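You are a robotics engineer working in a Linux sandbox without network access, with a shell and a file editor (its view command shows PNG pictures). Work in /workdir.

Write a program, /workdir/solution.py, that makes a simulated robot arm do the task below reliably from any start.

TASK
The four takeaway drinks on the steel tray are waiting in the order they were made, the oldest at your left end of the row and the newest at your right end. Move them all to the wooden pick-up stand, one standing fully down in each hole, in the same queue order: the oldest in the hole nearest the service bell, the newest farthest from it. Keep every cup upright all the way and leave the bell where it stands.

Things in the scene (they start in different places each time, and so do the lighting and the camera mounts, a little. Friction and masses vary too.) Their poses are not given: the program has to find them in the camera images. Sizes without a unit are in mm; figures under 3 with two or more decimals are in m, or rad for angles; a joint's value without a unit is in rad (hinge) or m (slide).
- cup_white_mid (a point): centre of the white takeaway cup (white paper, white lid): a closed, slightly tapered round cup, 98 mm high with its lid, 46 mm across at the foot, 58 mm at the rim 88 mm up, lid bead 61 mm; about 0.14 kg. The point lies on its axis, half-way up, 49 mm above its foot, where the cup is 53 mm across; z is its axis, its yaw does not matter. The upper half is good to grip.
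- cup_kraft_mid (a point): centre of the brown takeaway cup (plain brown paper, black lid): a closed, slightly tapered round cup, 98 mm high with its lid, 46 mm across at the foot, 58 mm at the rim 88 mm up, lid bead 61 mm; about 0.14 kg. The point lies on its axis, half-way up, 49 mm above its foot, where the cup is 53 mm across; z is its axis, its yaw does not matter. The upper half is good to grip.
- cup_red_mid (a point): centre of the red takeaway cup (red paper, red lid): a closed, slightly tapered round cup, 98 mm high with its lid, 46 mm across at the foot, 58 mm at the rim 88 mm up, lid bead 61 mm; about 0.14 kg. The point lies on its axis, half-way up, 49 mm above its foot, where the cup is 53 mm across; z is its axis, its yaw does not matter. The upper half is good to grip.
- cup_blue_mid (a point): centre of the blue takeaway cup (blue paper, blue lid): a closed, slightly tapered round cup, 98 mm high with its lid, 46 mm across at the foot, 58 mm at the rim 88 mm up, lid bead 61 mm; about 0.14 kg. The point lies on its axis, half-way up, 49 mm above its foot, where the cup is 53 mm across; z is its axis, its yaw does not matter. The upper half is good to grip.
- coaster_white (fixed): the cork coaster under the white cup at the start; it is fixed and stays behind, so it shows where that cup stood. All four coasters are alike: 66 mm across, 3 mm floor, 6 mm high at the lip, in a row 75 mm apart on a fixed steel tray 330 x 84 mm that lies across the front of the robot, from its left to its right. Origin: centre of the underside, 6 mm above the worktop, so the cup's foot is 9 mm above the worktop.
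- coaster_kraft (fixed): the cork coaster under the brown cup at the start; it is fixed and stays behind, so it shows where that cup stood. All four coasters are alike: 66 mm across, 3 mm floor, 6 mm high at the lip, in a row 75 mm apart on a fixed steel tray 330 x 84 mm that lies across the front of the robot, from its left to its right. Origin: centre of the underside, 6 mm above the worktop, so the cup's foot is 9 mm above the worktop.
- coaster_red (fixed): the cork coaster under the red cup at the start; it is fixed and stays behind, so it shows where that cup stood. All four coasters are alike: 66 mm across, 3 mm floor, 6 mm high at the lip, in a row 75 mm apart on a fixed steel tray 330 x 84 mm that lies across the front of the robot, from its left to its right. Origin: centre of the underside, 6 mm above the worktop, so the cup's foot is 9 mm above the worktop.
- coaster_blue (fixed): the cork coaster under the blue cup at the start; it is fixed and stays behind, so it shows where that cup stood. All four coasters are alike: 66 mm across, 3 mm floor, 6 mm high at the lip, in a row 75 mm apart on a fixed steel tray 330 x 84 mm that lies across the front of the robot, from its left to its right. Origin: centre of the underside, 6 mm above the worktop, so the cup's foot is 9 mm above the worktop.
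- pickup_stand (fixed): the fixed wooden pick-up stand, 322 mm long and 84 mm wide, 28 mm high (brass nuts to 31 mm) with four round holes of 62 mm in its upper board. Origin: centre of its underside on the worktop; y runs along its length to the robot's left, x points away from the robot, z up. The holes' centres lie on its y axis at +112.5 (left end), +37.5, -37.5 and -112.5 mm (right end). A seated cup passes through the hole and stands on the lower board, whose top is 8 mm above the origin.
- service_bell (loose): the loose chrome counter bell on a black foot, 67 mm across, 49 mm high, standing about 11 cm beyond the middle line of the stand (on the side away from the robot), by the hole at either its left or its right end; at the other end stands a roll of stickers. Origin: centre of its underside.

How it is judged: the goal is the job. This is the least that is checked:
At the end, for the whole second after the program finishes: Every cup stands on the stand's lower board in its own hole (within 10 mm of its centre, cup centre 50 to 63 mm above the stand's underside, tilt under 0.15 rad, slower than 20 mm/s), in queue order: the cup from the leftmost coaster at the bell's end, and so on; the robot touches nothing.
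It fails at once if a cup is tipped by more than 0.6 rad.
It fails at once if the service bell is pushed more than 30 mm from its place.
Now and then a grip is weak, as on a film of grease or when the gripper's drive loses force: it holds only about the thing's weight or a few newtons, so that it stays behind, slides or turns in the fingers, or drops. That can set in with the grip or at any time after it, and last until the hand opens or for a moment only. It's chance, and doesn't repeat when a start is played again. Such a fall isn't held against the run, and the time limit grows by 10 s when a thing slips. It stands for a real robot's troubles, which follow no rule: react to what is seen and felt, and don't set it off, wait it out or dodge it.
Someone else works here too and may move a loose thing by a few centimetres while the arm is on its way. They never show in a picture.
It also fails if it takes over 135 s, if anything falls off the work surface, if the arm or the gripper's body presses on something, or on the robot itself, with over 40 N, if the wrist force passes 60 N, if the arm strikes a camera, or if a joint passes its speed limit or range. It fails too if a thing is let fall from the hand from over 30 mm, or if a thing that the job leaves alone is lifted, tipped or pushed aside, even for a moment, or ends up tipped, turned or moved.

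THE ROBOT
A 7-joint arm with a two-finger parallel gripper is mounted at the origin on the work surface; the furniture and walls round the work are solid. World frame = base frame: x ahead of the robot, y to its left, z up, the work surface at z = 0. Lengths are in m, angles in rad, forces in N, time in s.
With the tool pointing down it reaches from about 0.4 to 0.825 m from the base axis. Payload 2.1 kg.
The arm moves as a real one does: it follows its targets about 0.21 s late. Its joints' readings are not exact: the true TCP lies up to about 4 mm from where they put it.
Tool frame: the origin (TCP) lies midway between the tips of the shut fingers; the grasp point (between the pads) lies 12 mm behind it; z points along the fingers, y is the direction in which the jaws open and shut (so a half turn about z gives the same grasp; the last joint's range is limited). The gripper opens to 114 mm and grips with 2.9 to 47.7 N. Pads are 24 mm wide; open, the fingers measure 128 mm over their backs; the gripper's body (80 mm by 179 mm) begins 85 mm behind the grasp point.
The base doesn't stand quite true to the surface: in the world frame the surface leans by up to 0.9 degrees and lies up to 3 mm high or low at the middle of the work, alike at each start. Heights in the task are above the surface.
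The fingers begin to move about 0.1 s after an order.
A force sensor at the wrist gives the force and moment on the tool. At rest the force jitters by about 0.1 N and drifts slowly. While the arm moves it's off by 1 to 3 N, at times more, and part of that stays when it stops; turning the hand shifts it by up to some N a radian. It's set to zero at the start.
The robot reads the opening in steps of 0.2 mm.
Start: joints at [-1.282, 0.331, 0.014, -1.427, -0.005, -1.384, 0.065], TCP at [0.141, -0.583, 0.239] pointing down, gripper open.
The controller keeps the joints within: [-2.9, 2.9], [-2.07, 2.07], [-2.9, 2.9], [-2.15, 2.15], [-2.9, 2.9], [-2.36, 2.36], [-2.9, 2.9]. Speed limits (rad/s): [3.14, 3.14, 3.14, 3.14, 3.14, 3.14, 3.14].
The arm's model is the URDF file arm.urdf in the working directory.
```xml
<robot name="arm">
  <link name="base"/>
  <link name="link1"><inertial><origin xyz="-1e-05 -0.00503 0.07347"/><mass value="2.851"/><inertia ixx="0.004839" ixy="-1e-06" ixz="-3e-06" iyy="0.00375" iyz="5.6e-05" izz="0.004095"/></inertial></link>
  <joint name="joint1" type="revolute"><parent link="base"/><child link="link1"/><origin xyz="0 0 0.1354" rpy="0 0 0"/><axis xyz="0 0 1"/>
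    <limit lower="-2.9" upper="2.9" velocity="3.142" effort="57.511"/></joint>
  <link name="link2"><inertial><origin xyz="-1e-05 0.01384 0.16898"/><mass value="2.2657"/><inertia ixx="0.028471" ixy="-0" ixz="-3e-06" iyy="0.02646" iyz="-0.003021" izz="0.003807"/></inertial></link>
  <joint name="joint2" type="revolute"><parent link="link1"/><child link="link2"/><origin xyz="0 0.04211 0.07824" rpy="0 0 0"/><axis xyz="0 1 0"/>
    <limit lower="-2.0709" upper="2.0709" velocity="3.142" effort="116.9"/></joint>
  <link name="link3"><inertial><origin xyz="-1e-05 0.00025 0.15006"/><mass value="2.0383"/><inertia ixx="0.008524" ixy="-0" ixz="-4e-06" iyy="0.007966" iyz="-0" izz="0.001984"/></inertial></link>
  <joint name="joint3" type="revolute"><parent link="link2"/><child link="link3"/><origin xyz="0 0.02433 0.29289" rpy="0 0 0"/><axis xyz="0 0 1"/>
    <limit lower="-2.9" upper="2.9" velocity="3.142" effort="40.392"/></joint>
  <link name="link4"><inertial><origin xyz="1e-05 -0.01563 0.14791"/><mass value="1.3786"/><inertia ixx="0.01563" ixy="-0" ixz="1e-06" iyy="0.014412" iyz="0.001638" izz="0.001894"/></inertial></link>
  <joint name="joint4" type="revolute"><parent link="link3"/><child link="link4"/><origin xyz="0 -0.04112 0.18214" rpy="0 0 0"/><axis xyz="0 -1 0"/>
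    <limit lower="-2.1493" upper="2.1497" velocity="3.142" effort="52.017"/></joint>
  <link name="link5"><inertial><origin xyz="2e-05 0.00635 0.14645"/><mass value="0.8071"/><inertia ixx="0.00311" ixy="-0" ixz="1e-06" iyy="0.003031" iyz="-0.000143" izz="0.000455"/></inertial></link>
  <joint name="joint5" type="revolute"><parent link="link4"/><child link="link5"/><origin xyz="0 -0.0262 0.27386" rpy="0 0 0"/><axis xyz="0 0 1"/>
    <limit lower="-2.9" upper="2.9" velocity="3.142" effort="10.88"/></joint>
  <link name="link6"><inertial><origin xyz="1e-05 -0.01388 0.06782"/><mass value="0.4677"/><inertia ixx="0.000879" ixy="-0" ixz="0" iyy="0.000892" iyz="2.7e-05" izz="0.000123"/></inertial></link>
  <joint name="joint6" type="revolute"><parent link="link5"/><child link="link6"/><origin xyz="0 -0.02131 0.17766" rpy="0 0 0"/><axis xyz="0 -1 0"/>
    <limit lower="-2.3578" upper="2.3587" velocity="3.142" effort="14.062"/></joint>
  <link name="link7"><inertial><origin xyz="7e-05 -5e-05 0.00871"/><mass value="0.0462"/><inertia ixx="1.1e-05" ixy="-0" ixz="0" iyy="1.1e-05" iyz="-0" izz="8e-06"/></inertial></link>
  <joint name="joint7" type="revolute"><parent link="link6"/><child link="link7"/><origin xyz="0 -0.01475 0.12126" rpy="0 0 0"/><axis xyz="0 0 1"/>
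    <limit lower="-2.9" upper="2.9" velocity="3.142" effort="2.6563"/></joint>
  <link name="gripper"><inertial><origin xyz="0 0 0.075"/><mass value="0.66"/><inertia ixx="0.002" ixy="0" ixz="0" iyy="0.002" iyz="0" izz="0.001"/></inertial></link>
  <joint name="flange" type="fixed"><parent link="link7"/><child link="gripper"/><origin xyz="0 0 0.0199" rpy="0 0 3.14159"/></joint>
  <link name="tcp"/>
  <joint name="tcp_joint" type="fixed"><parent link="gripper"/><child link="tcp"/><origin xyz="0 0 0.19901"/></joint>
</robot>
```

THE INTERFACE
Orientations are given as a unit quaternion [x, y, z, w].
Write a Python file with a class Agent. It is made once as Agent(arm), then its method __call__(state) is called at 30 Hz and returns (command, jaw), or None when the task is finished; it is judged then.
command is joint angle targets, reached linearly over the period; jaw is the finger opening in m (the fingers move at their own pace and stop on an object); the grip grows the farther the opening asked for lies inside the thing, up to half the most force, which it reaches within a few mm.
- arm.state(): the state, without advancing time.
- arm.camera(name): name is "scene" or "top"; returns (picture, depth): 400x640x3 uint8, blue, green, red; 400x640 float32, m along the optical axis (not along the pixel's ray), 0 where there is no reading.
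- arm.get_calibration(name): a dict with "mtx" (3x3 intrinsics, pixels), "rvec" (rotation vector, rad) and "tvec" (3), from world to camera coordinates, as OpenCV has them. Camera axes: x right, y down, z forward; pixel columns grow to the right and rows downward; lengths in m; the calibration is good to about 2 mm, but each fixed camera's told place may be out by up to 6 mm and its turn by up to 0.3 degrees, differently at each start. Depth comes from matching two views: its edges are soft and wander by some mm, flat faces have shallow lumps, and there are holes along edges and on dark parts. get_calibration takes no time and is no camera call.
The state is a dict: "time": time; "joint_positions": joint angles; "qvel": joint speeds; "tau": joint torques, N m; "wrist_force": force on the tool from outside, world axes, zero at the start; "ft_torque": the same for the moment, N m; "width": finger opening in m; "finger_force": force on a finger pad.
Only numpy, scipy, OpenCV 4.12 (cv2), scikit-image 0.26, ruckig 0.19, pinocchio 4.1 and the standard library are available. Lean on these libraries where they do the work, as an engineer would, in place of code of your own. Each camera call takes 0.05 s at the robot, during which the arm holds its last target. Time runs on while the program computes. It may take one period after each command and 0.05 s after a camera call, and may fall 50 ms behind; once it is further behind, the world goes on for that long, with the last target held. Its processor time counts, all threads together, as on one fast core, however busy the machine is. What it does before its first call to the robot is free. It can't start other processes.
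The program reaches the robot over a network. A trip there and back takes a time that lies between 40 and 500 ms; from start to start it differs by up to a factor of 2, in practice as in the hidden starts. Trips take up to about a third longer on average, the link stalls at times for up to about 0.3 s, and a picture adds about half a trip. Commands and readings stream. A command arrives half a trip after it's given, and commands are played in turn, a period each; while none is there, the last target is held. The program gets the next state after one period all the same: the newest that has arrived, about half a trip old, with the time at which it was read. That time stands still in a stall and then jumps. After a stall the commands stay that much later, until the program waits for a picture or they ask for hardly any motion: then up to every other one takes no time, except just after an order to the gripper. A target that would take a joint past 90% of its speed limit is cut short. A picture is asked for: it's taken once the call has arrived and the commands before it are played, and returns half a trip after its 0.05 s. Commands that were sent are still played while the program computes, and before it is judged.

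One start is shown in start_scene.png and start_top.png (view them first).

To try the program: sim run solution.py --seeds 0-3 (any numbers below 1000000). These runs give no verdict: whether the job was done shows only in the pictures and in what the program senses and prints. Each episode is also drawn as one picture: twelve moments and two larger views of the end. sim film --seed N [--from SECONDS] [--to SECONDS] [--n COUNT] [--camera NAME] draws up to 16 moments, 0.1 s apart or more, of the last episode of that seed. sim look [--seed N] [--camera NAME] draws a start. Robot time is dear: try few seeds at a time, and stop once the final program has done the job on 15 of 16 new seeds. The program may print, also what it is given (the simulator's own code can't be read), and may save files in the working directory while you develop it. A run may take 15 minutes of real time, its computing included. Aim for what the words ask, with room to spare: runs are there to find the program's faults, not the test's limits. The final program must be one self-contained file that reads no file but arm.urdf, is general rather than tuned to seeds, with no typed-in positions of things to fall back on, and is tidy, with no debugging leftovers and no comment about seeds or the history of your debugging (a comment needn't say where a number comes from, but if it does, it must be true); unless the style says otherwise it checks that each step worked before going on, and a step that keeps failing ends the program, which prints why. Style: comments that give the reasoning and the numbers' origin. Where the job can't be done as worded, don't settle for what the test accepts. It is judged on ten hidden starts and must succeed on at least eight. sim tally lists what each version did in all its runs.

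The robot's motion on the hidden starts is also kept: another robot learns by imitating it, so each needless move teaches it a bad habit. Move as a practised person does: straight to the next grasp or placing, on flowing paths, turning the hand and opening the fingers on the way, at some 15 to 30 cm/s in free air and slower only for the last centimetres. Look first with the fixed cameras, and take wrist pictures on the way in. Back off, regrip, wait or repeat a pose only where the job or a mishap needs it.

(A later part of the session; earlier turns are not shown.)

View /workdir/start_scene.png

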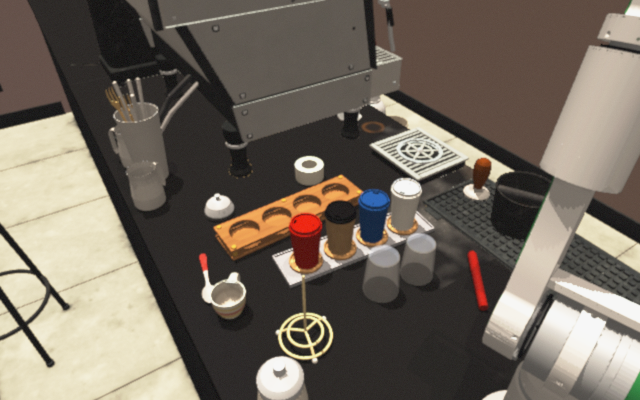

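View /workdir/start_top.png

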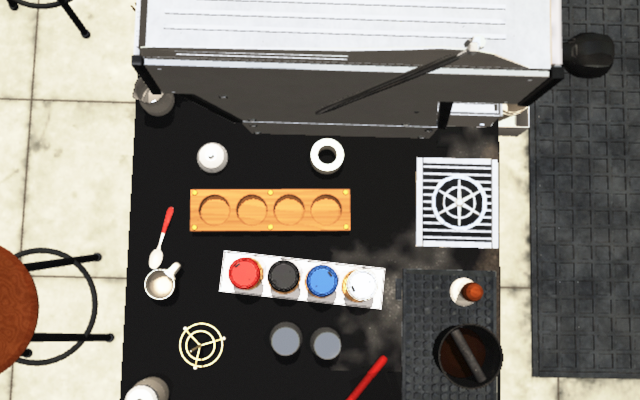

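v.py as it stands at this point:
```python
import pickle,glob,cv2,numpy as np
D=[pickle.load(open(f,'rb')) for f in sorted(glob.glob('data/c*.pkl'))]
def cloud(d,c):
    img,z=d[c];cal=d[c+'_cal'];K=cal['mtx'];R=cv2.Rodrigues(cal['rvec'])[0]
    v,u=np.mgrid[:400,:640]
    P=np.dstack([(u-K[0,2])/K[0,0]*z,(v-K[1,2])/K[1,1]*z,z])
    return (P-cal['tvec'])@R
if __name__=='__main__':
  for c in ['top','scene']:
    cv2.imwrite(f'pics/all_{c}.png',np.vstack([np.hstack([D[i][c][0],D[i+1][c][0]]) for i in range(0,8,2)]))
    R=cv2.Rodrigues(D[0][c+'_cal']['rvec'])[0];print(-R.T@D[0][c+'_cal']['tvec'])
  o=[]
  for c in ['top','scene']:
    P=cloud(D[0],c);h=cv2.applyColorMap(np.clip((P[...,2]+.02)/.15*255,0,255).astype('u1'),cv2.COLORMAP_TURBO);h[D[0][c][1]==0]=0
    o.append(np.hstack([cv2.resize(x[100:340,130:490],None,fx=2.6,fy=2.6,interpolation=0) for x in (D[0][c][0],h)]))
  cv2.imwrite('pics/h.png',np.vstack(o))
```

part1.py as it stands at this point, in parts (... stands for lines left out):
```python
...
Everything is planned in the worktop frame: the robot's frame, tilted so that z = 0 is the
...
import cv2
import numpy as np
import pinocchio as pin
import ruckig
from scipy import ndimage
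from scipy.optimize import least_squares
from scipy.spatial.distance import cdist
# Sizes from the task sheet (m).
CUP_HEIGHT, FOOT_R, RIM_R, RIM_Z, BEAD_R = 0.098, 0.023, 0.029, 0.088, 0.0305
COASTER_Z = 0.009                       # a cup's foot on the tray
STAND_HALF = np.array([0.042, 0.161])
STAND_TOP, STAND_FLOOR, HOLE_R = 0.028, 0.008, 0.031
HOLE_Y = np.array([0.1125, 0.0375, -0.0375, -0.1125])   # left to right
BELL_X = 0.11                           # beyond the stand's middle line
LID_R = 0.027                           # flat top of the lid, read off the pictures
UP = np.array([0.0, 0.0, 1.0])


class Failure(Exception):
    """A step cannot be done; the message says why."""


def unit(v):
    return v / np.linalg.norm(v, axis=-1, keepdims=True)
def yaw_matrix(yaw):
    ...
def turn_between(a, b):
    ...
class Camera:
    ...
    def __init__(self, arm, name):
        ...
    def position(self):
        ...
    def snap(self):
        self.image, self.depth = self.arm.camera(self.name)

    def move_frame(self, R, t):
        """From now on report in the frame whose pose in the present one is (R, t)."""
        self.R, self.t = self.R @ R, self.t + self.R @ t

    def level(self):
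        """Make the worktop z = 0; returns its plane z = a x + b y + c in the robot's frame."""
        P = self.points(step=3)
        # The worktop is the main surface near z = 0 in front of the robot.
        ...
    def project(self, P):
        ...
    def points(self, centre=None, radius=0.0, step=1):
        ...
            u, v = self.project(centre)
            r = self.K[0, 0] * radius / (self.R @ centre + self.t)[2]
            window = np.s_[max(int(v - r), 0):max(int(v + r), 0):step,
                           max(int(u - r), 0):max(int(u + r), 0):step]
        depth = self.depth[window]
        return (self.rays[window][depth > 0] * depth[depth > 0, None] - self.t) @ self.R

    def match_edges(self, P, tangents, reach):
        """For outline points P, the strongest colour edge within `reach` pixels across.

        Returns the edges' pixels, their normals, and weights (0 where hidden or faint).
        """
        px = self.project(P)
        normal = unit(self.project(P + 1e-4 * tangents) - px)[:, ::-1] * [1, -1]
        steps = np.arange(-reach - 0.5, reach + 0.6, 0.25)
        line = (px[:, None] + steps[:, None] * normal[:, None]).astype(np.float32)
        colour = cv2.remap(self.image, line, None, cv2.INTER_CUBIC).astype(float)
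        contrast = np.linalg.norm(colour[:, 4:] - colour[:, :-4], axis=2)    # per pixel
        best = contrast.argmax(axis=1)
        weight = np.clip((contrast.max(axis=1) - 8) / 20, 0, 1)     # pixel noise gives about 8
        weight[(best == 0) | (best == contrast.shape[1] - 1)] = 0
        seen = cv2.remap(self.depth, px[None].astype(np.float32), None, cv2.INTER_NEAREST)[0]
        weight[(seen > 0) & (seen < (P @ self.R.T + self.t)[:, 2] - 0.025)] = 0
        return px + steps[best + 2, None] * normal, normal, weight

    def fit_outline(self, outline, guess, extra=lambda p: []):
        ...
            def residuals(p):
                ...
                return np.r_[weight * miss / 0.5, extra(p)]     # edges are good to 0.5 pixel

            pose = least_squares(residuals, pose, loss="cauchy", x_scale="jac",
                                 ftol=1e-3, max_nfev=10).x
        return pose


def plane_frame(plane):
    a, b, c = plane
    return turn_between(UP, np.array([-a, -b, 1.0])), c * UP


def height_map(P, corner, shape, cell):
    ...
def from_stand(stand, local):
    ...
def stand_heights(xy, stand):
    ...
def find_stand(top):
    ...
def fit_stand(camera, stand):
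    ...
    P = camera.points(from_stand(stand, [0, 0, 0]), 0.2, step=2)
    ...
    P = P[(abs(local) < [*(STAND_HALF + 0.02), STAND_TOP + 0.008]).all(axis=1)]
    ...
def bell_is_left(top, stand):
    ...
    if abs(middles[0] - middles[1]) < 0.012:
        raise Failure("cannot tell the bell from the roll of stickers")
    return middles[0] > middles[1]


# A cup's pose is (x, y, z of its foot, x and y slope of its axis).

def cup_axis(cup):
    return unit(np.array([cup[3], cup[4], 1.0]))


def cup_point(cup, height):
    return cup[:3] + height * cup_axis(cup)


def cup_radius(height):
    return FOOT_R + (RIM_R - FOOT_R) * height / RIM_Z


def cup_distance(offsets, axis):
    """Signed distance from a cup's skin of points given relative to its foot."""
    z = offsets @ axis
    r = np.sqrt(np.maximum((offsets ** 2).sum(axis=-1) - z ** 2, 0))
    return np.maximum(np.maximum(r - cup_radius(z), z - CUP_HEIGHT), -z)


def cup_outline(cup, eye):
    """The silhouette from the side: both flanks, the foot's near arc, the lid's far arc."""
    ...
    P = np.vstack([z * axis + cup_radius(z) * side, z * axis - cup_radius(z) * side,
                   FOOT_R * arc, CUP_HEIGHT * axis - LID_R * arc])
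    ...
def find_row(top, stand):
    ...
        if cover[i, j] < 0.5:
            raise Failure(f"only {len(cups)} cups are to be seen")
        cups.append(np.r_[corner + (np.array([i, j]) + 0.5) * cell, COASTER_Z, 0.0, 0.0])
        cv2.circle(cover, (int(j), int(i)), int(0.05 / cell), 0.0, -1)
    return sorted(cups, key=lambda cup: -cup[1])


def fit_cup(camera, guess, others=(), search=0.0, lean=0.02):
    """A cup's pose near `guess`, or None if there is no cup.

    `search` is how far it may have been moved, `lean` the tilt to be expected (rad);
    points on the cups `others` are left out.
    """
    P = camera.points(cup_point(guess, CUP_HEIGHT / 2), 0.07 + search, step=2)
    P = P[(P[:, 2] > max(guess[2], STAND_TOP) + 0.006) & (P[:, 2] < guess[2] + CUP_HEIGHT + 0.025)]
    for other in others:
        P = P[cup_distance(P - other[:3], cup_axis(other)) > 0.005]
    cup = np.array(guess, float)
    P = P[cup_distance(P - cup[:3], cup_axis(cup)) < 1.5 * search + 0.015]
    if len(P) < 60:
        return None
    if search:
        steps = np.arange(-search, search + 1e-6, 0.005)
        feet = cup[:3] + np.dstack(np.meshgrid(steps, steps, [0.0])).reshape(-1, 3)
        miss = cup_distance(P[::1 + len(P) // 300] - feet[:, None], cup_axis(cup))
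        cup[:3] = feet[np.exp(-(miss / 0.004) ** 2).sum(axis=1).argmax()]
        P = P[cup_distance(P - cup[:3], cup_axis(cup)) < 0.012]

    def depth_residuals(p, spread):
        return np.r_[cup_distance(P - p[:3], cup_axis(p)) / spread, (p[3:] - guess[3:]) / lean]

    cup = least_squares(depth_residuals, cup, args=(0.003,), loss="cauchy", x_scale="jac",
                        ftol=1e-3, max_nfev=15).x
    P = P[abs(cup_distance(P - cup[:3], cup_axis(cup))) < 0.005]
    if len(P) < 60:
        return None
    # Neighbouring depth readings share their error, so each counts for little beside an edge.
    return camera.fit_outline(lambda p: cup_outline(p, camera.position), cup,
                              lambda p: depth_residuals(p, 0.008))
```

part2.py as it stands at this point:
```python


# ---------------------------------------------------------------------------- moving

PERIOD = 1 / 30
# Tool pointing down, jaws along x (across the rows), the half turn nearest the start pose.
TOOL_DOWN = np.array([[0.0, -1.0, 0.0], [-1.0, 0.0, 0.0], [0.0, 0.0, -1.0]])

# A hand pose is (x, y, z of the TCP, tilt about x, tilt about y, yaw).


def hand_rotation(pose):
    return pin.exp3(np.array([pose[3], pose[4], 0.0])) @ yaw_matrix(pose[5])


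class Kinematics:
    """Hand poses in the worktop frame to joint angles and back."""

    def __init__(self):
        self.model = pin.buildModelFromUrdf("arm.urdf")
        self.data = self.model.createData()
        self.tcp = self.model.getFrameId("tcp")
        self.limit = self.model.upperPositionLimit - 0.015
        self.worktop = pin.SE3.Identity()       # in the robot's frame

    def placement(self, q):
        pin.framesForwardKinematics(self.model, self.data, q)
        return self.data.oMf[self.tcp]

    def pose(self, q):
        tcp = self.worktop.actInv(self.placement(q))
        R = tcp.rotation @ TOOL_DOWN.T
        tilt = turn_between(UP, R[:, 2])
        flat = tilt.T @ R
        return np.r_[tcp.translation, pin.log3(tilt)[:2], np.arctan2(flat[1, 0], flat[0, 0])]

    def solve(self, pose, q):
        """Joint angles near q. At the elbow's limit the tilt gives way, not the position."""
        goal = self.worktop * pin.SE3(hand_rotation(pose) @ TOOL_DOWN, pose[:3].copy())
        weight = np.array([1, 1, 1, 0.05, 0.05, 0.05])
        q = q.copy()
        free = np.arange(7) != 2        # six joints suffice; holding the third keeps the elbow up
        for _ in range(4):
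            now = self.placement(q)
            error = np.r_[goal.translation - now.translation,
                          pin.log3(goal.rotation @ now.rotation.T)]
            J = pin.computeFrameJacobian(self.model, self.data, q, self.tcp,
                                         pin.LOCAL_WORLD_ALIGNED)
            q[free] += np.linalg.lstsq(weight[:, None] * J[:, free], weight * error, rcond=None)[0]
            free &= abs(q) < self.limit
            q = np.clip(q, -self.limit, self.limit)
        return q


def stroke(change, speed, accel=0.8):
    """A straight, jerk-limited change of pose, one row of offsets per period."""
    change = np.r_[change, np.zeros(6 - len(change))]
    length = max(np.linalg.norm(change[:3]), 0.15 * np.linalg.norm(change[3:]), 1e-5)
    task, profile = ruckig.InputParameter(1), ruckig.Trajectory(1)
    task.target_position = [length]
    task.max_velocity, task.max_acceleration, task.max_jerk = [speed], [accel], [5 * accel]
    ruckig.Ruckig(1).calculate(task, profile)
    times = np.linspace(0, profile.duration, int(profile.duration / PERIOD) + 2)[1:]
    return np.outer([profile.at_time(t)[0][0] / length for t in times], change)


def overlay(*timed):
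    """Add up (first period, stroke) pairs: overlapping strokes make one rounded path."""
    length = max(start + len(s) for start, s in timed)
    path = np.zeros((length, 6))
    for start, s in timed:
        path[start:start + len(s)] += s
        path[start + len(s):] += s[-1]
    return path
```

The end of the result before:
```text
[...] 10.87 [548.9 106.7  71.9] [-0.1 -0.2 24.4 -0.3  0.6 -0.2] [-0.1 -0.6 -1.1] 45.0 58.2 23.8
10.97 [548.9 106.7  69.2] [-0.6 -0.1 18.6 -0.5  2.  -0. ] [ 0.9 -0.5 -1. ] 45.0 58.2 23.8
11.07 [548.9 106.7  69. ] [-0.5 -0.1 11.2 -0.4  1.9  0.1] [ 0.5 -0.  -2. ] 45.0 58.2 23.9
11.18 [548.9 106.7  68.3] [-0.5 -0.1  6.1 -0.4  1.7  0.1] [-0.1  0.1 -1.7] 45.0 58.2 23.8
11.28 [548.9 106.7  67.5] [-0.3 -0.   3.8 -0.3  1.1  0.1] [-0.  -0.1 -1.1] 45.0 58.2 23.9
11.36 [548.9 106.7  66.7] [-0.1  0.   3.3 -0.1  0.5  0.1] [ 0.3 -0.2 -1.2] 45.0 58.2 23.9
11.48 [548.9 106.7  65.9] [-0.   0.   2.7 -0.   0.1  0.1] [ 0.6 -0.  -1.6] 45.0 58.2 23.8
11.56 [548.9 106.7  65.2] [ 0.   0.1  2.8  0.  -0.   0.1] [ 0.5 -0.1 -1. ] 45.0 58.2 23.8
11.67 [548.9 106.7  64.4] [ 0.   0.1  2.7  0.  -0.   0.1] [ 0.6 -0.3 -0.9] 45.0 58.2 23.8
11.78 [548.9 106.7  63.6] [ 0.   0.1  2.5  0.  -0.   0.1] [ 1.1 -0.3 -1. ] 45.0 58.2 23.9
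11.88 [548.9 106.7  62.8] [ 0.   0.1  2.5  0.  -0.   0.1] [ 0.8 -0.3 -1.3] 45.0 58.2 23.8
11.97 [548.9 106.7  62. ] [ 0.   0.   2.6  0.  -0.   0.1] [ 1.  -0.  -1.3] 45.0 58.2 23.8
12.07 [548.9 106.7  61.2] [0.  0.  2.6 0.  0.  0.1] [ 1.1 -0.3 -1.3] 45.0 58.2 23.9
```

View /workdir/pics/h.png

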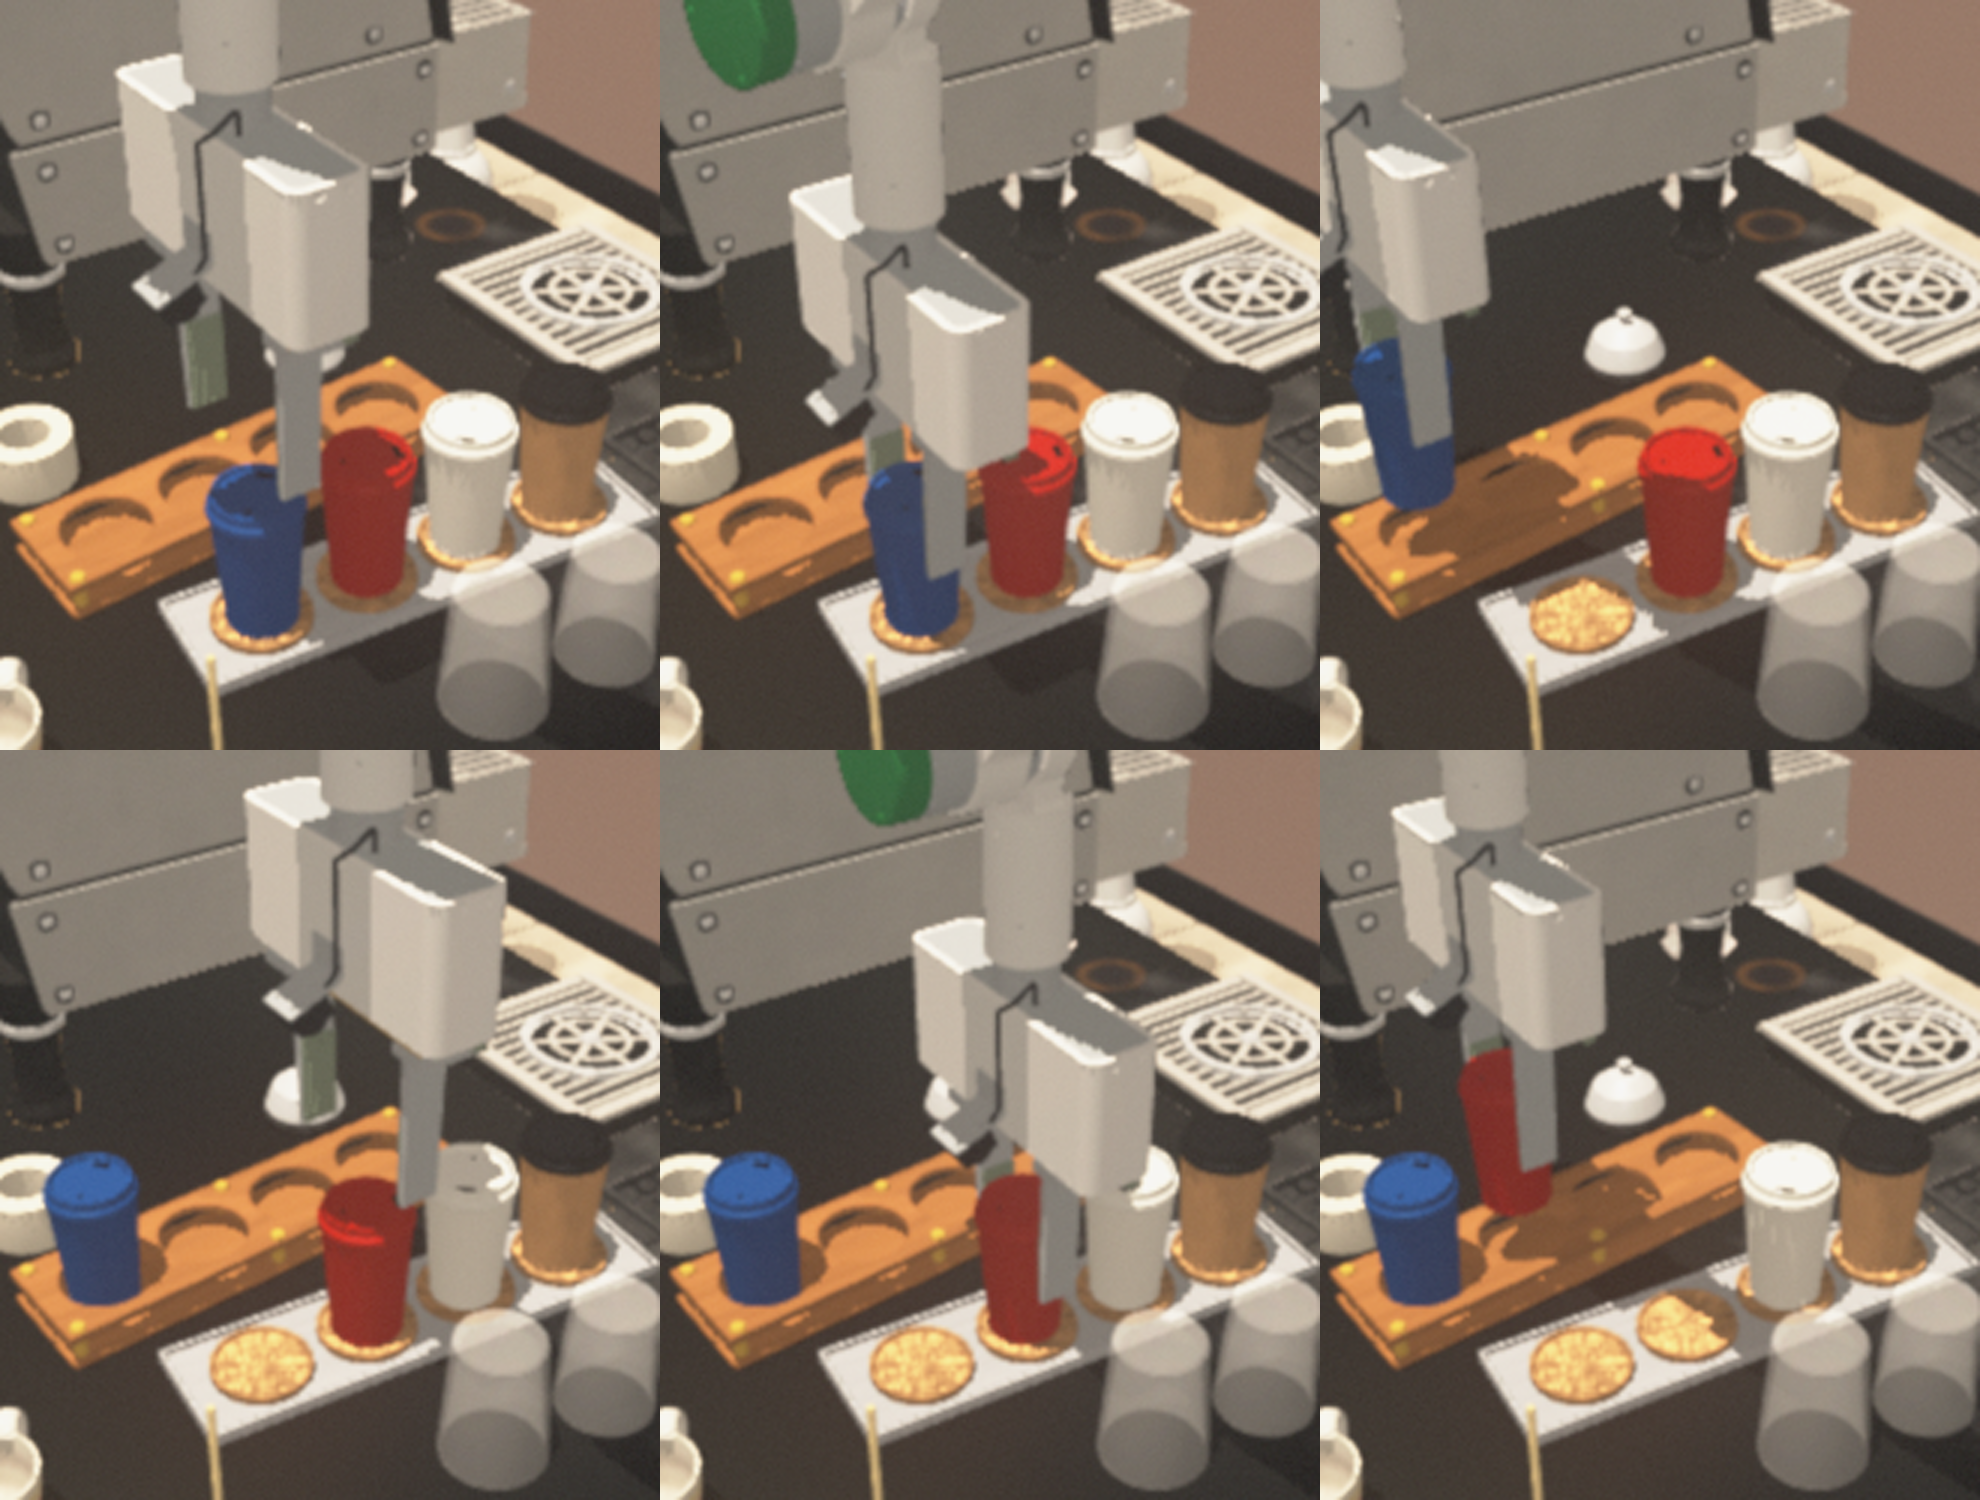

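```bash
cd /workdir; cat > v6.py <<'E'
import pickle,numpy as np,cv2
np.set_printoptions(precision=1,suppress=True,linewidth=200)
log,pics,W,K,R,t=pickle.load(open('data/exp.pkl','rb'))
for l in log[::3]:
  if 12<l['time']<14.6 or 24.6<l['time']<26.6: print('%.2f'%l['time'],l['pose'][:3]*1e3,(l['meas']-l['pose'])*1e3,l['wrist_force'],l['ft_torque']*100,'%.1f %.1f %.1f'%(l['jaw']*1e3,l['width']*1e3,l['finger_force']))
v,u=np.mgrid[:400,:640];rays=np.dstack([u,v,np.ones_like(u)])@np.linalg.inv(K).T
rows=[]
for i in (1,7):
    n,im,z,pose,st=pics[i];P=(rays[z>0]*z[z>0,None]-t)@R-pose[:3];C=im[z>0]
    m=(abs(P[:,0])<.11)&(abs(P[:,1])<.11)&(P[:,2]>-.02)&(P[:,2]<.16);P=P[m];C=C[m];o=[]
    for a in (0,1):
        I=np.full((760,880,3),255,'u1')
        for g in range(-100,160,10):
            cv2.line(I,(440+g*4,0),(440+g*4,760),(200,200,255) if g%50 else (0,0,255));cv2.line(I,(0,660-g*4),(880,660-g*4),(200,200,255) if g%50 else (0,0,255))
        for p,c in zip(P,C): cv2.circle(I,(int(440+p[a]*4000),int(660-p[2]*4000)),2,[int(x*.7) for x in c],-1)
        o.append(I)
    rows.append(np.hstack(o))
cv2.imwrite('pics/h.png',np.vstack(rows))
E
python v6.py
```

View /workdir/pics/h.png

```text
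12.07 [548.9 106.7  61.2] [0.  0.  2.6 0.  0.  0.1] [ 1.1 -0.3 -1.3] [-1.2 -2.7  0.6] 45.0 58.2 23.9
12.18 [548.9 106.7  60.4] [-0.   0.   2.7 -0.1  0.2  0.2] [ 0.8 -0.2 -0.1] [-2.2 -3.2  1. ] 45.0 58.2 23.8
12.27 [548.9 106.7  60. ] [ 0.   0.1  3.  -0.1  0.2  0.2] [-0.4 -0.1  2.9] [ 1.9 15.4  1.2] 45.0 58.2 23.8
12.38 [548.9 106.7  60. ] [ 0.7  0.2  2.9  0.1 -1.4  0.4] [-1.1  0.2  6.9] [-0.5 27.2  0.9] 45.0 58.2 23.8
12.47 [548.9 106.7  60. ] [ 0.9  0.2  2.8  0.1 -2.1  0.5] [-1.3  0.2  8.3] [-0.  30.9  0.8] 45.0 58.2 23.8
12.57 [548.9 106.7  60. ] [ 1.2  0.2  2.8  0.2 -2.7  0.6] [-1.2  0.   9. ] [ 0.1 33.8  0.7] 45.0 58.2 23.8
12.68 [548.9 106.7  60. ] [ 1.2  0.2  2.8  0.2 -2.9  0.6] [-1.3 -0.1  9.1] [-0.4 36.9  1.1] 45.0 58.2 23.8
12.78 [548.9 106.7  60. ] [ 1.3  0.2  2.8  0.2 -3.   0.6] [-1.5 -0.1  9.2] [-1.  38.1  1.9] 45.0 58.2 23.8
12.86 [548.9 106.7  60. ] [ 1.3  0.2  2.8  0.2 -3.   0.6] [-1.4 -0.1  9.2] [-0.1 39.   0.6] 45.0 58.2 23.8
12.97 [548.9 106.7  60. ] [ 1.3  0.2  2.8  0.2 -3.   0.6] [-1.4 -0.   9.3] [-1.5 37.5  2.2] 95.0 58.2 23.8
13.08 [548.9 106.7  60. ] [ 1.3  0.2  2.8  0.2 -3.   0.5] [-1.4 -0.1  9.4] [ 0.  38.2  0.5] 95.0 58.2 23.8
13.17 [548.9 106.7  60. ] [ 2.4  0.7  0.7  1.8 -7.2  0.5] [ 0.5  0.2 -0.1] [ 1.  -2.4  0.8] 95.0 63.8 0.0
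13.28 [548.9 106.7  60. ] [ 1.   0.3 -0.3  0.6 -3.   0.5] [ 0.5 -0.4 -0.4] [-2.7 -1.5  0.6] 95.0 78.5 0.0
13.38 [548.9 106.7  60. ] [-0.6 -0.2 -0.4 -0.7  1.8  0.4] [ 0.6  0.2 -0.1] [ 1.2 -0.9  0.9] 95.0 90.4 0.0
13.48 [548.9 106.7  60. ] [-1.1 -0.3 -0.5 -1.1  3.2  0.4] [0.2 0.3 0. ] [ 0.8 -0.2  0.1] 95.0 94.6 0.0
13.58 [548.9 106.7  60. ] [-1.1 -0.3 -0.5 -1.1  3.3  0.4] [0.3 0.2 0.1] [-0.9 -1.7 -0.3] 95.0 94.8 0.0
13.68 [548.9 106.7  60. ] [-1.2 -0.3 -0.5 -1.1  3.3  0.4] [0.5 0.2 0.1] [-0.8  1.5 -1.6] 95.0 95.1 0.0
13.96 [548.9 106.7  60.6] [-1.2 -0.3 -1.1 -1.1  3.3  0.3] [0.1 0.2 0.4] [ 1.1 -1.7 -1.2] 95.0 95.1 0.0
14.04 [548.9 106.7  65.1] [-1.2 -0.3 -5.6 -0.9  3.3  0.2] [0.4 0.3 0.1] [-0.4 -0.5  1. ] 95.0 95.1 0.0
14.16 [548.9 106.7  75.8] [ -1.3  -0.3 -16.3  -1.    3.6   0.1] [0.5 0.3 0.2] [-0.6 -1.3  0.9] 95.0 95.1 0.0
14.23 [548.9 106.7  90.1] [ -1.8  -0.4 -30.6  -1.3   5.1   0.1] [0.3 0.1 0.2] [-0.7 -2.5  1.3] 95.0 95.1 0.0
14.35 [548.9 106.7 104.9] [ -3.2  -0.7 -42.   -2.1   8.7   0. ] [ 0.9  0.1 -0.7] [-0.7 -1.3 -0.4] 95.0 95.1 0.0
14.45 [548.9 106.7 119.2] [ -3.   -0.5 -45.7  -2.2   8.6   0.1] [ 0.6  0.2 -0.9] [ 0.3 -1.   0. ] 95.0 95.1 0.0
14.56 [548.9 106.7 129.9] [ -1.    0.1 -41.3  -0.8   3.3   0.2] [ 1.  -0.2 -0.4] [-2.  -1.9 -1. ] 95.0 95.1 0.0
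24.61 [553.2  29.9  49.1] [ 0.1 -0.2  4.   0.  -0.1 -0.3] [ 1.   0.2 -0.8] [-0.5 -1.3 -0.4] 45.0 58.2 23.9
24.69 [553.2  29.9  48.3] [ 0.  -0.2  4.2  0.1 -0.1 -0.3] [ 0.4  0.3 -1. ] [-1.4 -4.   0.3] 45.0 58.2 23.9
24.80 [553.2  29.9  47.5] [ 0.  -0.2  4.2  0.1 -0.  -0.3] [ 0.3  0.4 -1. ] [-1.4 -0.2  0.3] 45.0 58.2 23.8
24.89 [553.2  29.9  46.7] [ 0.  -0.2  4.3  0.1  0.  -0.4] [ 0.5  0.2 -1.3] [0.1 0.1 0.7] 45.0 58.2 23.9
24.98 [553.2  29.9  46. ] [ 0.  -0.2  4.2 -0.   0.  -0.3] [ 0.5 -0.2 -1.1] [-0.8 -2.3  1.1] 45.0 58.2 23.8
25.10 [553.2  29.9  46. ] [ 0.  -0.2  3.3 -0.   0.  -0.3] [ 0.5 -0.  -1.4] [-0.6 -0.7 -0.3] 45.0 58.2 23.8
25.20 [553.2  29.9  46. ] [-0.  -0.3  3.  -0.3  0.4 -0.2] [0.6 0.  1.6] [ 0.7 -2.5  0.1] 45.0 58.2 23.9
25.31 [553.2  29.9  46. ] [-0.  -0.5  3.  -0.5  0.6 -0.2] [-0.2  0.1  5.1] [4.3 9.1 0.7] 45.0 58.2 23.8
25.39 [553.2  29.9  46. ] [ 0.  -0.5  2.9 -0.5  0.6  0. ] [-1.3  0.3  7.8] [ 7.4 32.   1. ] 45.0 58.2 23.8
25.50 [553.2  29.9  46. ] [ 0.4 -0.6  2.9 -0.5 -0.5  1.2] [-1.5  0.4  8.9] [ 8.8 32.3  2.2] 45.0 58.2 23.8
25.61 [553.2  29.9  46. ] [ 0.5 -0.6  2.9 -0.5 -0.5  1.1] [-1.7  0.3  9.5] [ 7.8 39.6  1.6] 45.0 58.2 23.8
25.70 [553.2  29.9  46. ] [ 0.5 -0.6  2.9 -0.5 -0.5  1.1] [-1.9  0.3  9.7] [ 9.1 40.6  1.6] 95.0 58.2 23.8
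25.78 [553.2  29.9  46. ] [ 0.5 -0.6  2.9 -0.5 -0.5  1.1] [-1.8  0.4  9.7] [ 8.1 42.4  1.6] 95.0 58.2 23.8
25.78 [553.2  29.9  46. ] [ 0.5 -0.6  2.9 -0.5 -0.5  1.1] [-1.8  0.4  9.7] [ 8.1 42.4  1.6] 95.0 58.2 23.8
26.00 [553.2  29.9  46. ] [ 1.3 -0.5  0.1  0.  -3.8  0.2] [ 0.5 -0.1  0.5] [ 0.5 -0.5  0.5] 95.0 72.9 0.0
26.10 [553.2  29.9  46. ] [-0.3 -0.7 -0.3 -0.5  0.8 -0.1] [ 0.8 -0.2  0.7] [-0.3 -2.   1.5] 95.0 86.2 0.0
26.21 [553.2  29.9  46. ] [-0.9 -0.7 -0.4 -0.7  2.5 -0.4] [ 0.8 -0.3 -0.1] [-0.9 -2.5  0.1] 95.0 94.1 0.0
26.30 [553.2  29.9  46. ] [-0.9 -0.7 -0.4 -0.7  2.5 -0.5] [ 0.8 -0.2 -0.3] [-1.9 -2.6  0.5] 95.0 94.8 0.0
26.38 [553.2  29.9  46. ] [-0.9 -0.6 -0.4 -0.7  2.6 -0.4] [ 0.5 -0.4 -0.2] [-1.5 -0.2 -0. ] 95.0 95.1 0.0
```

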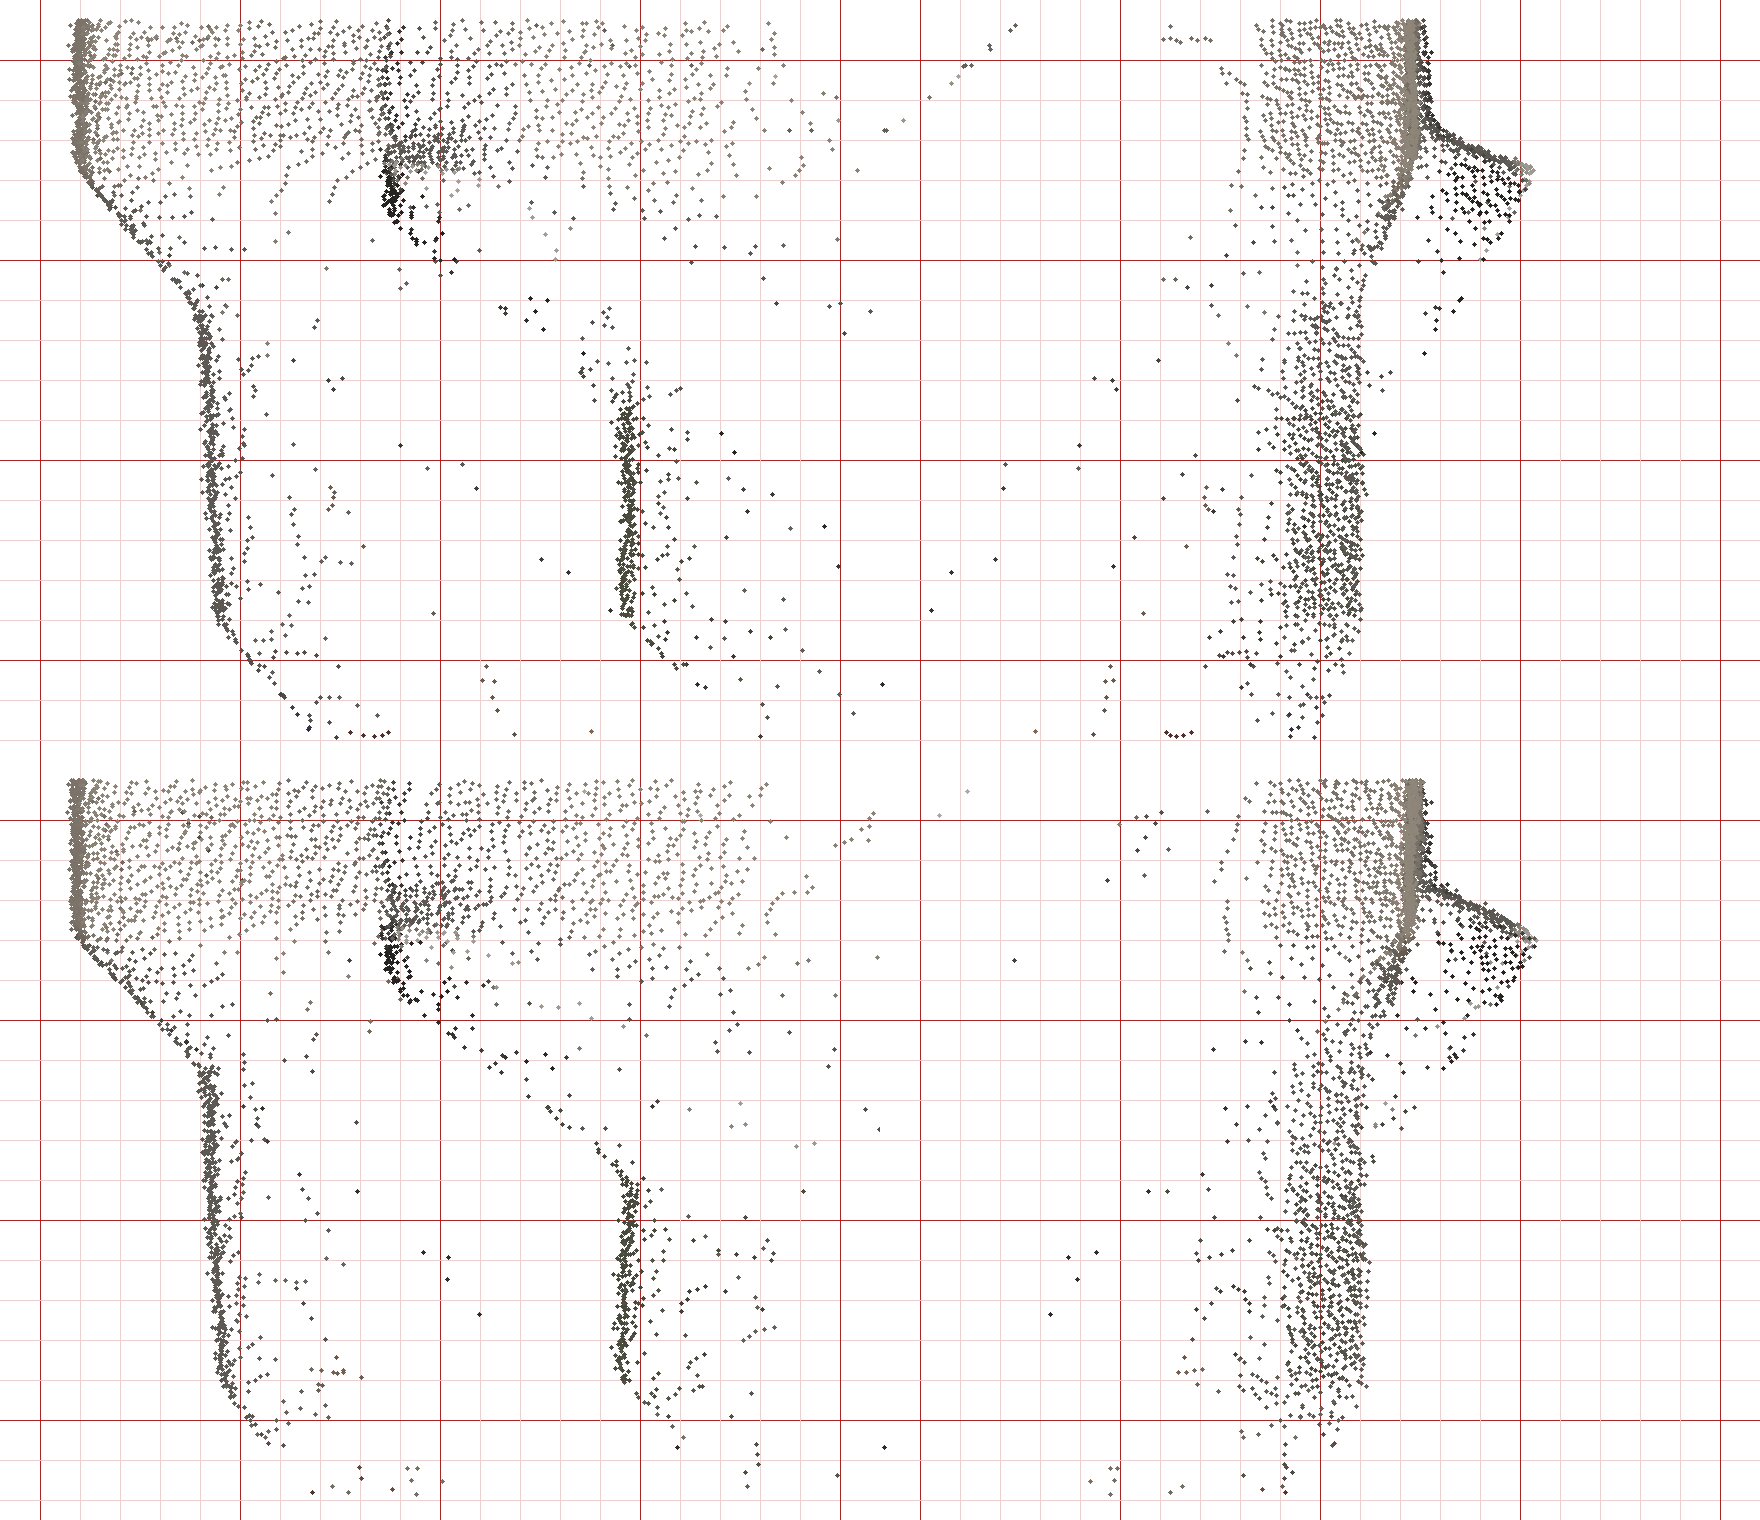

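```bash
cd /workdir; python - <<'E'
s=open('part1.py').read()
s=s.replace('''LID_R = 0.027                           # flat top of the lid, read off the pictures
''','''LID_R = 0.027                           # flat top of the lid, read off the pictures
PAD_HALF, FINGER_THICK = 0.012, 0.007
FINGER_TAPER = 0.05                     # the back thickens upwards, as the depth pictures show
''')
s=s.replace('''        self.image, self.depth = self.arm.camera(self.name)
''','''        self.image, self.depth = self.arm.camera(self.name)
        self.covered = np.zeros(self.depth.shape, np.uint8)

    def cover(self, corners):
        """Disregard what this picture shows of, and just round, a convex thing."""
        hull = cv2.convexHull(np.round(self.project(corners)).astype(np.int32))
        cv2.fillConvexPoly(self.covered, hull, 1)
        cv2.polylines(self.covered, [hull], True, 1, 5)
        self.depth = np.where(self.covered, np.float32(0), self.depth)
''')
s=s.replace('''    def match_edges(''','''    def behind(self, P):
        """How far the seen surface lies behind each point; NaN where nothing is seen."""
        seen = pixels_at(self.depth, self.project(P))
        return np.where(seen > 0, seen - (P @ self.R.T + self.t)[:, 2], np.nan)

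    def match_edges(''')
s=s.replace('''        seen = cv2.remap(self.depth, px[None].astype(np.float32), None, cv2.INTER_NEAREST)[0]
        weight[(seen > 0) & (seen < (P @ self.R.T + self.t)[:, 2] - 0.025)] = 0
''','''        weight[(self.behind(P) < -0.025) | (pixels_at(self.covered, px) > 0)] = 0
''')
s=s.replace('''def plane_frame(''','''def pixels_at(picture, px):
    return cv2.remap(picture, px[None].astype(np.float32), None, cv2.INTER_NEAREST)[0]


def plane_frame(''')
s=s[:s.index('def fit_cup(')]
s=s.replace('''def cup_axis(cup):
    return unit(np.array([cup[3], cup[4], 1.0]))


def cup_point(cup, height):
    return cup[:3] + height * cup_axis(cup)
''','''def cup_axis(cup):
    return unit(np.concatenate([cup[..., 3:], np.ones_like(cup[..., :1])], axis=-1))


def cup_point(cup, height):
    return cup[..., :3] + height * cup_axis(cup)


def cup_tilt(cup):
    return np.arctan(np.hypot(cup[3], cup[4]))
''')
s=s.replace('''def cup_distance(offsets, axis):
    """Signed distance from a cup's skin of points given relative to its foot."""
    z = offsets @ axis
''','''def cup_distance(P, cup):
    """Signed distance of points from the skin of a cup, or of each of many cups."""
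    offsets = P - cup[..., None, :3]
    z = (offsets @ cup_axis(cup)[..., None])[..., 0]
''')
s+='''def cups_around(cup, reach, heights):
    """Trial poses of an upright cup within `reach` of this one, on a 6 mm grid."""
    steps = 0.006 * np.arange(-round(reach / 0.006), round(reach / 0.006) + 1)
    grid = np.meshgrid(cup[0] + steps, cup[1] + steps, heights, [0.0], [0.0])
    return np.stack(grid, axis=-1).reshape(-1, 5)


def cup_is_there(camera, cup):
    """True if the depth picture meets the cup's near side and hardly sees through it."""
    axis = cup_axis(cup)
    side = unit(np.cross(axis, camera.position - cup[:3]))
    front = np.cross(side, axis)
    z, a = (g.reshape(-1, 1) for g in np.mgrid[0.03:0.09:10j, -0.9:0.9:7j])
    gap = camera.behind(cup[:3] + z * axis + cup_radius(z) * (np.cos(a) * front + np.sin(a) * side))
    return np.mean(abs(gap) < 0.008) > 0.25 and np.mean(gap > 0.015) < 0.15


def fit_cup(camera, trials, others):
    """The pose of the cup near one of the trial poses, or None; `others` are the other cups."""
    middles = cup_point(trials, CUP_HEIGHT / 2)
    low, high = middles.min(axis=0) - [0.04, 0.04, 0.055], middles.max(axis=0) + [0.04, 0.04, 0.055]
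    low[2] = max(low[2], STAND_TOP + 0.006)
    P = camera.points((low + high) / 2, np.linalg.norm(high - low) / 2, step=2)
    P = P[((P > low) & (P < high)).all(axis=1)]
    for other in others:
        P = P[cup_distance(P, other) > 0.005]
    if len(P) < 40:
        return None
    miss = cup_distance(P[::1 + len(P) // 200], trials)
    guess = trials[np.exp(-(miss / 0.004) ** 2).sum(axis=1).argmax()]

    def residuals(p, spread):
        # One view shows a lean along its line of sight poorly, so small leans are doubted.
        return np.r_[cup_distance(P, p) / spread, (p[3:] - guess[3:]) / 0.02]

    P = P[cup_distance(P, guess) < 0.015]
    cup = least_squares(residuals, guess, args=(0.003,), loss="cauchy", x_scale="jac",
                        ftol=1e-3, max_nfev=15).x
    P = P[abs(cup_distance(P, cup)) < 0.005]
    # Neighbouring depth readings share their error, so each counts for little beside an edge.
    cup = camera.fit_outline(lambda p: cup_outline(p, camera.position), cup,
                             lambda p: residuals(p, 0.008))
    return cup if cup_is_there(camera, cup) else None


# A hand pose is (x, y, z of the TCP, tilt about x, tilt about y, yaw). The hand's own frame
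# has x along the jaws and z up the fingers.

def hand_rotation(hand):
    return pin.exp3(np.array([hand[3], hand[4], 0.0])) @ yaw_matrix(hand[5])


def from_hand(hand, local):
    return np.asarray(local) @ hand_rotation(hand).T + hand[:3]


def finger_back(width, z):
    return width / 2 + FINGER_THICK + FINGER_TAPER * z


def near_finger(camera, hand, width):
    """Corners of the finger on the camera's side."""
    side = np.sign((camera.position - hand[:3]) @ hand_rotation(hand)[:, 0])
    return from_hand(hand, [[side * x, y, z] for z in (0.0, 0.1) for y in (-PAD_HALF, PAD_HALF)
                            for x in (width / 2, finger_back(width, z))])


def fit_fingers(camera, hand, width):
    """How far the open, empty fingers are seen from where the joints put them, or None."""
    R = hand_rotation(hand)
    sx, sy, _ = np.sign((camera.position - hand[:3]) @ R)
    P = (camera.points(from_hand(hand, [0, 0, 0.03]), 0.09) - hand[:3]) @ R
    P = P[(abs(P[:, 1]) < 0.025) & (P[:, 2] > 0.015) & (P[:, 2] < 0.06)]
    # The faces turned to the camera: the near finger's back and the far finger's pad.
    P[:, 0] -= np.where(sx * P[:, 0] > 0, sx * finger_back(width, P[:, 2]), -sx * width / 2)
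    P = P[abs(P[:, 0]) < 0.018]
    if len(P) < 150:
        return None
    P = P[abs(P[:, 0] - np.median(P[:, 0])) < 0.003]
    rough = np.r_[np.median(P[:, :2], axis=0), 0.0]
    local = [[sx * x, sy * y, z] for z in np.linspace(0.01, 0.055, 10) for x, y in (
        (width / 2, PAD_HALF), (finger_back(width, z), -PAD_HALF),
        (-finger_back(width, z), PAD_HALF), (-width / 2, -PAD_HALF))]
    P, along = from_hand(hand, local), np.tile(R[:, 2], (len(local), 1))
    # Depth settles the place along the jaws, the fingers' long edges the place across them.
    seen = camera.fit_outline(lambda p: (P + R[:, :2] @ p, along), rough[:2],
                              lambda p: np.full(20, (p[0] - rough[0]) / 0.001))
    return R[:, :2] @ seen
'''
open('part1.py','w').write(s)
s=open('part2.py').read()
a=s.index('# A hand pose is');b=s.index('class Kinematics')
s=s[:a]+'\n'+s[b:]
open('part2.py','w').write(s)
E
cat part1.py part2.py > lib.py
cat > t2.py <<'E'
from v import D
import lib,pickle,time
from lib import *
np.set_printoptions(precision=1,suppress=True,linewidth=200)
class A:
    def __init__(s,d): s.d=d
    def get_calibration(s,n): return s.d[n+'_cal']
    def camera(s,n): return s.d[n]
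S=[]
for d in D:
    a=A(d);top=Camera(a,'top');sc=Camera(a,'scene')
    top.snap();sc.snap();top.level();sc.level()
    s1=fit_stand(top,find_stand(top));s2=fit_stand(sc,s1);row=find_row(top,s1)
    for c in row: c[:3]=from_stand(s2,(c[:3]-np.r_[s1[:2],0])@yaw_matrix(s1[2]))
    S.append((sc,row))
for L in (.025,.027,.028,.029):
    lib.LID_R=L;o=[];t0=time.process_time()
    for sc,row in S:
        for i,c in enumerate(row):
            f=fit_cup(sc,cups_around(c,.045,[c[2]]),row[:i]+row[i+1:]);o.append(np.r_[f-c,(cup_point(f,.088)-c[:3])[:2]])
    print(L,np.mean(o,0)*1e3,np.std(o,0)*1e3,(time.process_time()-t0)/32)
lib.LID_R=.027
log,pics,W,K,R,t=pickle.load(open('data/exp.pkl','rb'))
k=Kinematics();k.worktop=pin.SE3(W);sc.K,sc.R,sc.t=K,R,t
for n,im,z,pose,st in pics:
    sc.arm.d={'scene':(im,z)};sc.snap()
    if n[:5]=='hover': print(n,[fit_fingers(sc,k.pose(st['joint_positions']-st['qvel']*dt),st['width'])*1e3 for dt in (0,.025,.05,.08)])
    if n[:4]=='over' or n=='grip':
        sc.cover(near_finger(sc,pose,st['width']));g=np.r_[pose[:2],.059 if n!='grip' else .009,0,0];f=fit_cup(sc,cups_around(g,.012,[g[2]]),[]);print(n,(f-g)*1e3)
E
OMP_NUM_THREADS=1 python t2.py
```

```text
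0.025 [ 1.5 -0.8 -1.8 -6.4  3.2  0.9 -0.6] [ 2.3  2.1  1.7 25.  15.9  1.6  1.6] 0.021069613062500006
0.027 [ 1.6 -0.9 -1.6 -6.   2.6  1.  -0.6] [ 2.2  2.1  1.3 26.7 15.5  1.7  1.6] 0.019332545343749993
0.028 [  1.9  -1.1  -2.  -13.6   7.    0.7  -0.5] [ 2.2  2.1  1.2 29.  17.6  1.8  1.7] 0.025096199624999982
0.029 [  2.2  -1.2  -2.5 -19.6  11.2   0.4  -0.3] [ 2.5  2.3  1.  33.9 21.   1.8  1.7] 0.021450061281250016
hover [array([-2.4, -2.7, -0. ]), array([-1.8, -1.8, -0. ]), array([-1.2, -0.9, -0. ]), array([-0.5,  0.1,  0. ])]
hover2 [array([-0.2,  0.7, -0. ]), array([-0.2,  0.7,  0. ]), array([-0.2,  0.7,  0. ]), array([-0.2,  0.7,  0. ])]
grip [ 1.6 -0.2 -0.8 -7.9 16.7]
over [-2.9 -0.8  0.8 -3.5 -5.5]
over2 [-0.1  0.8  0.7 -6.8  2.4]
hover [array([ 3.8,  3. , -0. ]), array([ 3.1,  2.2, -0. ]), array([ 2.4,  1.6, -0. ]), array([ 1.6,  0.8, -0. ])]
hover2 [array([0.2, 0.2, 0. ]), array([ 0.2, -0. , -0. ]), array([ 0.2, -0.1, -0. ]), array([ 0.3, -0.2, -0. ])]
grip [  2.3  -0.3  -1.8 -14.   32.3]
over [-3.4  0.1  0.3  3.1  1.4]
over2 [ 0.8  1.6 -0.2 -1.9  6.8]
```

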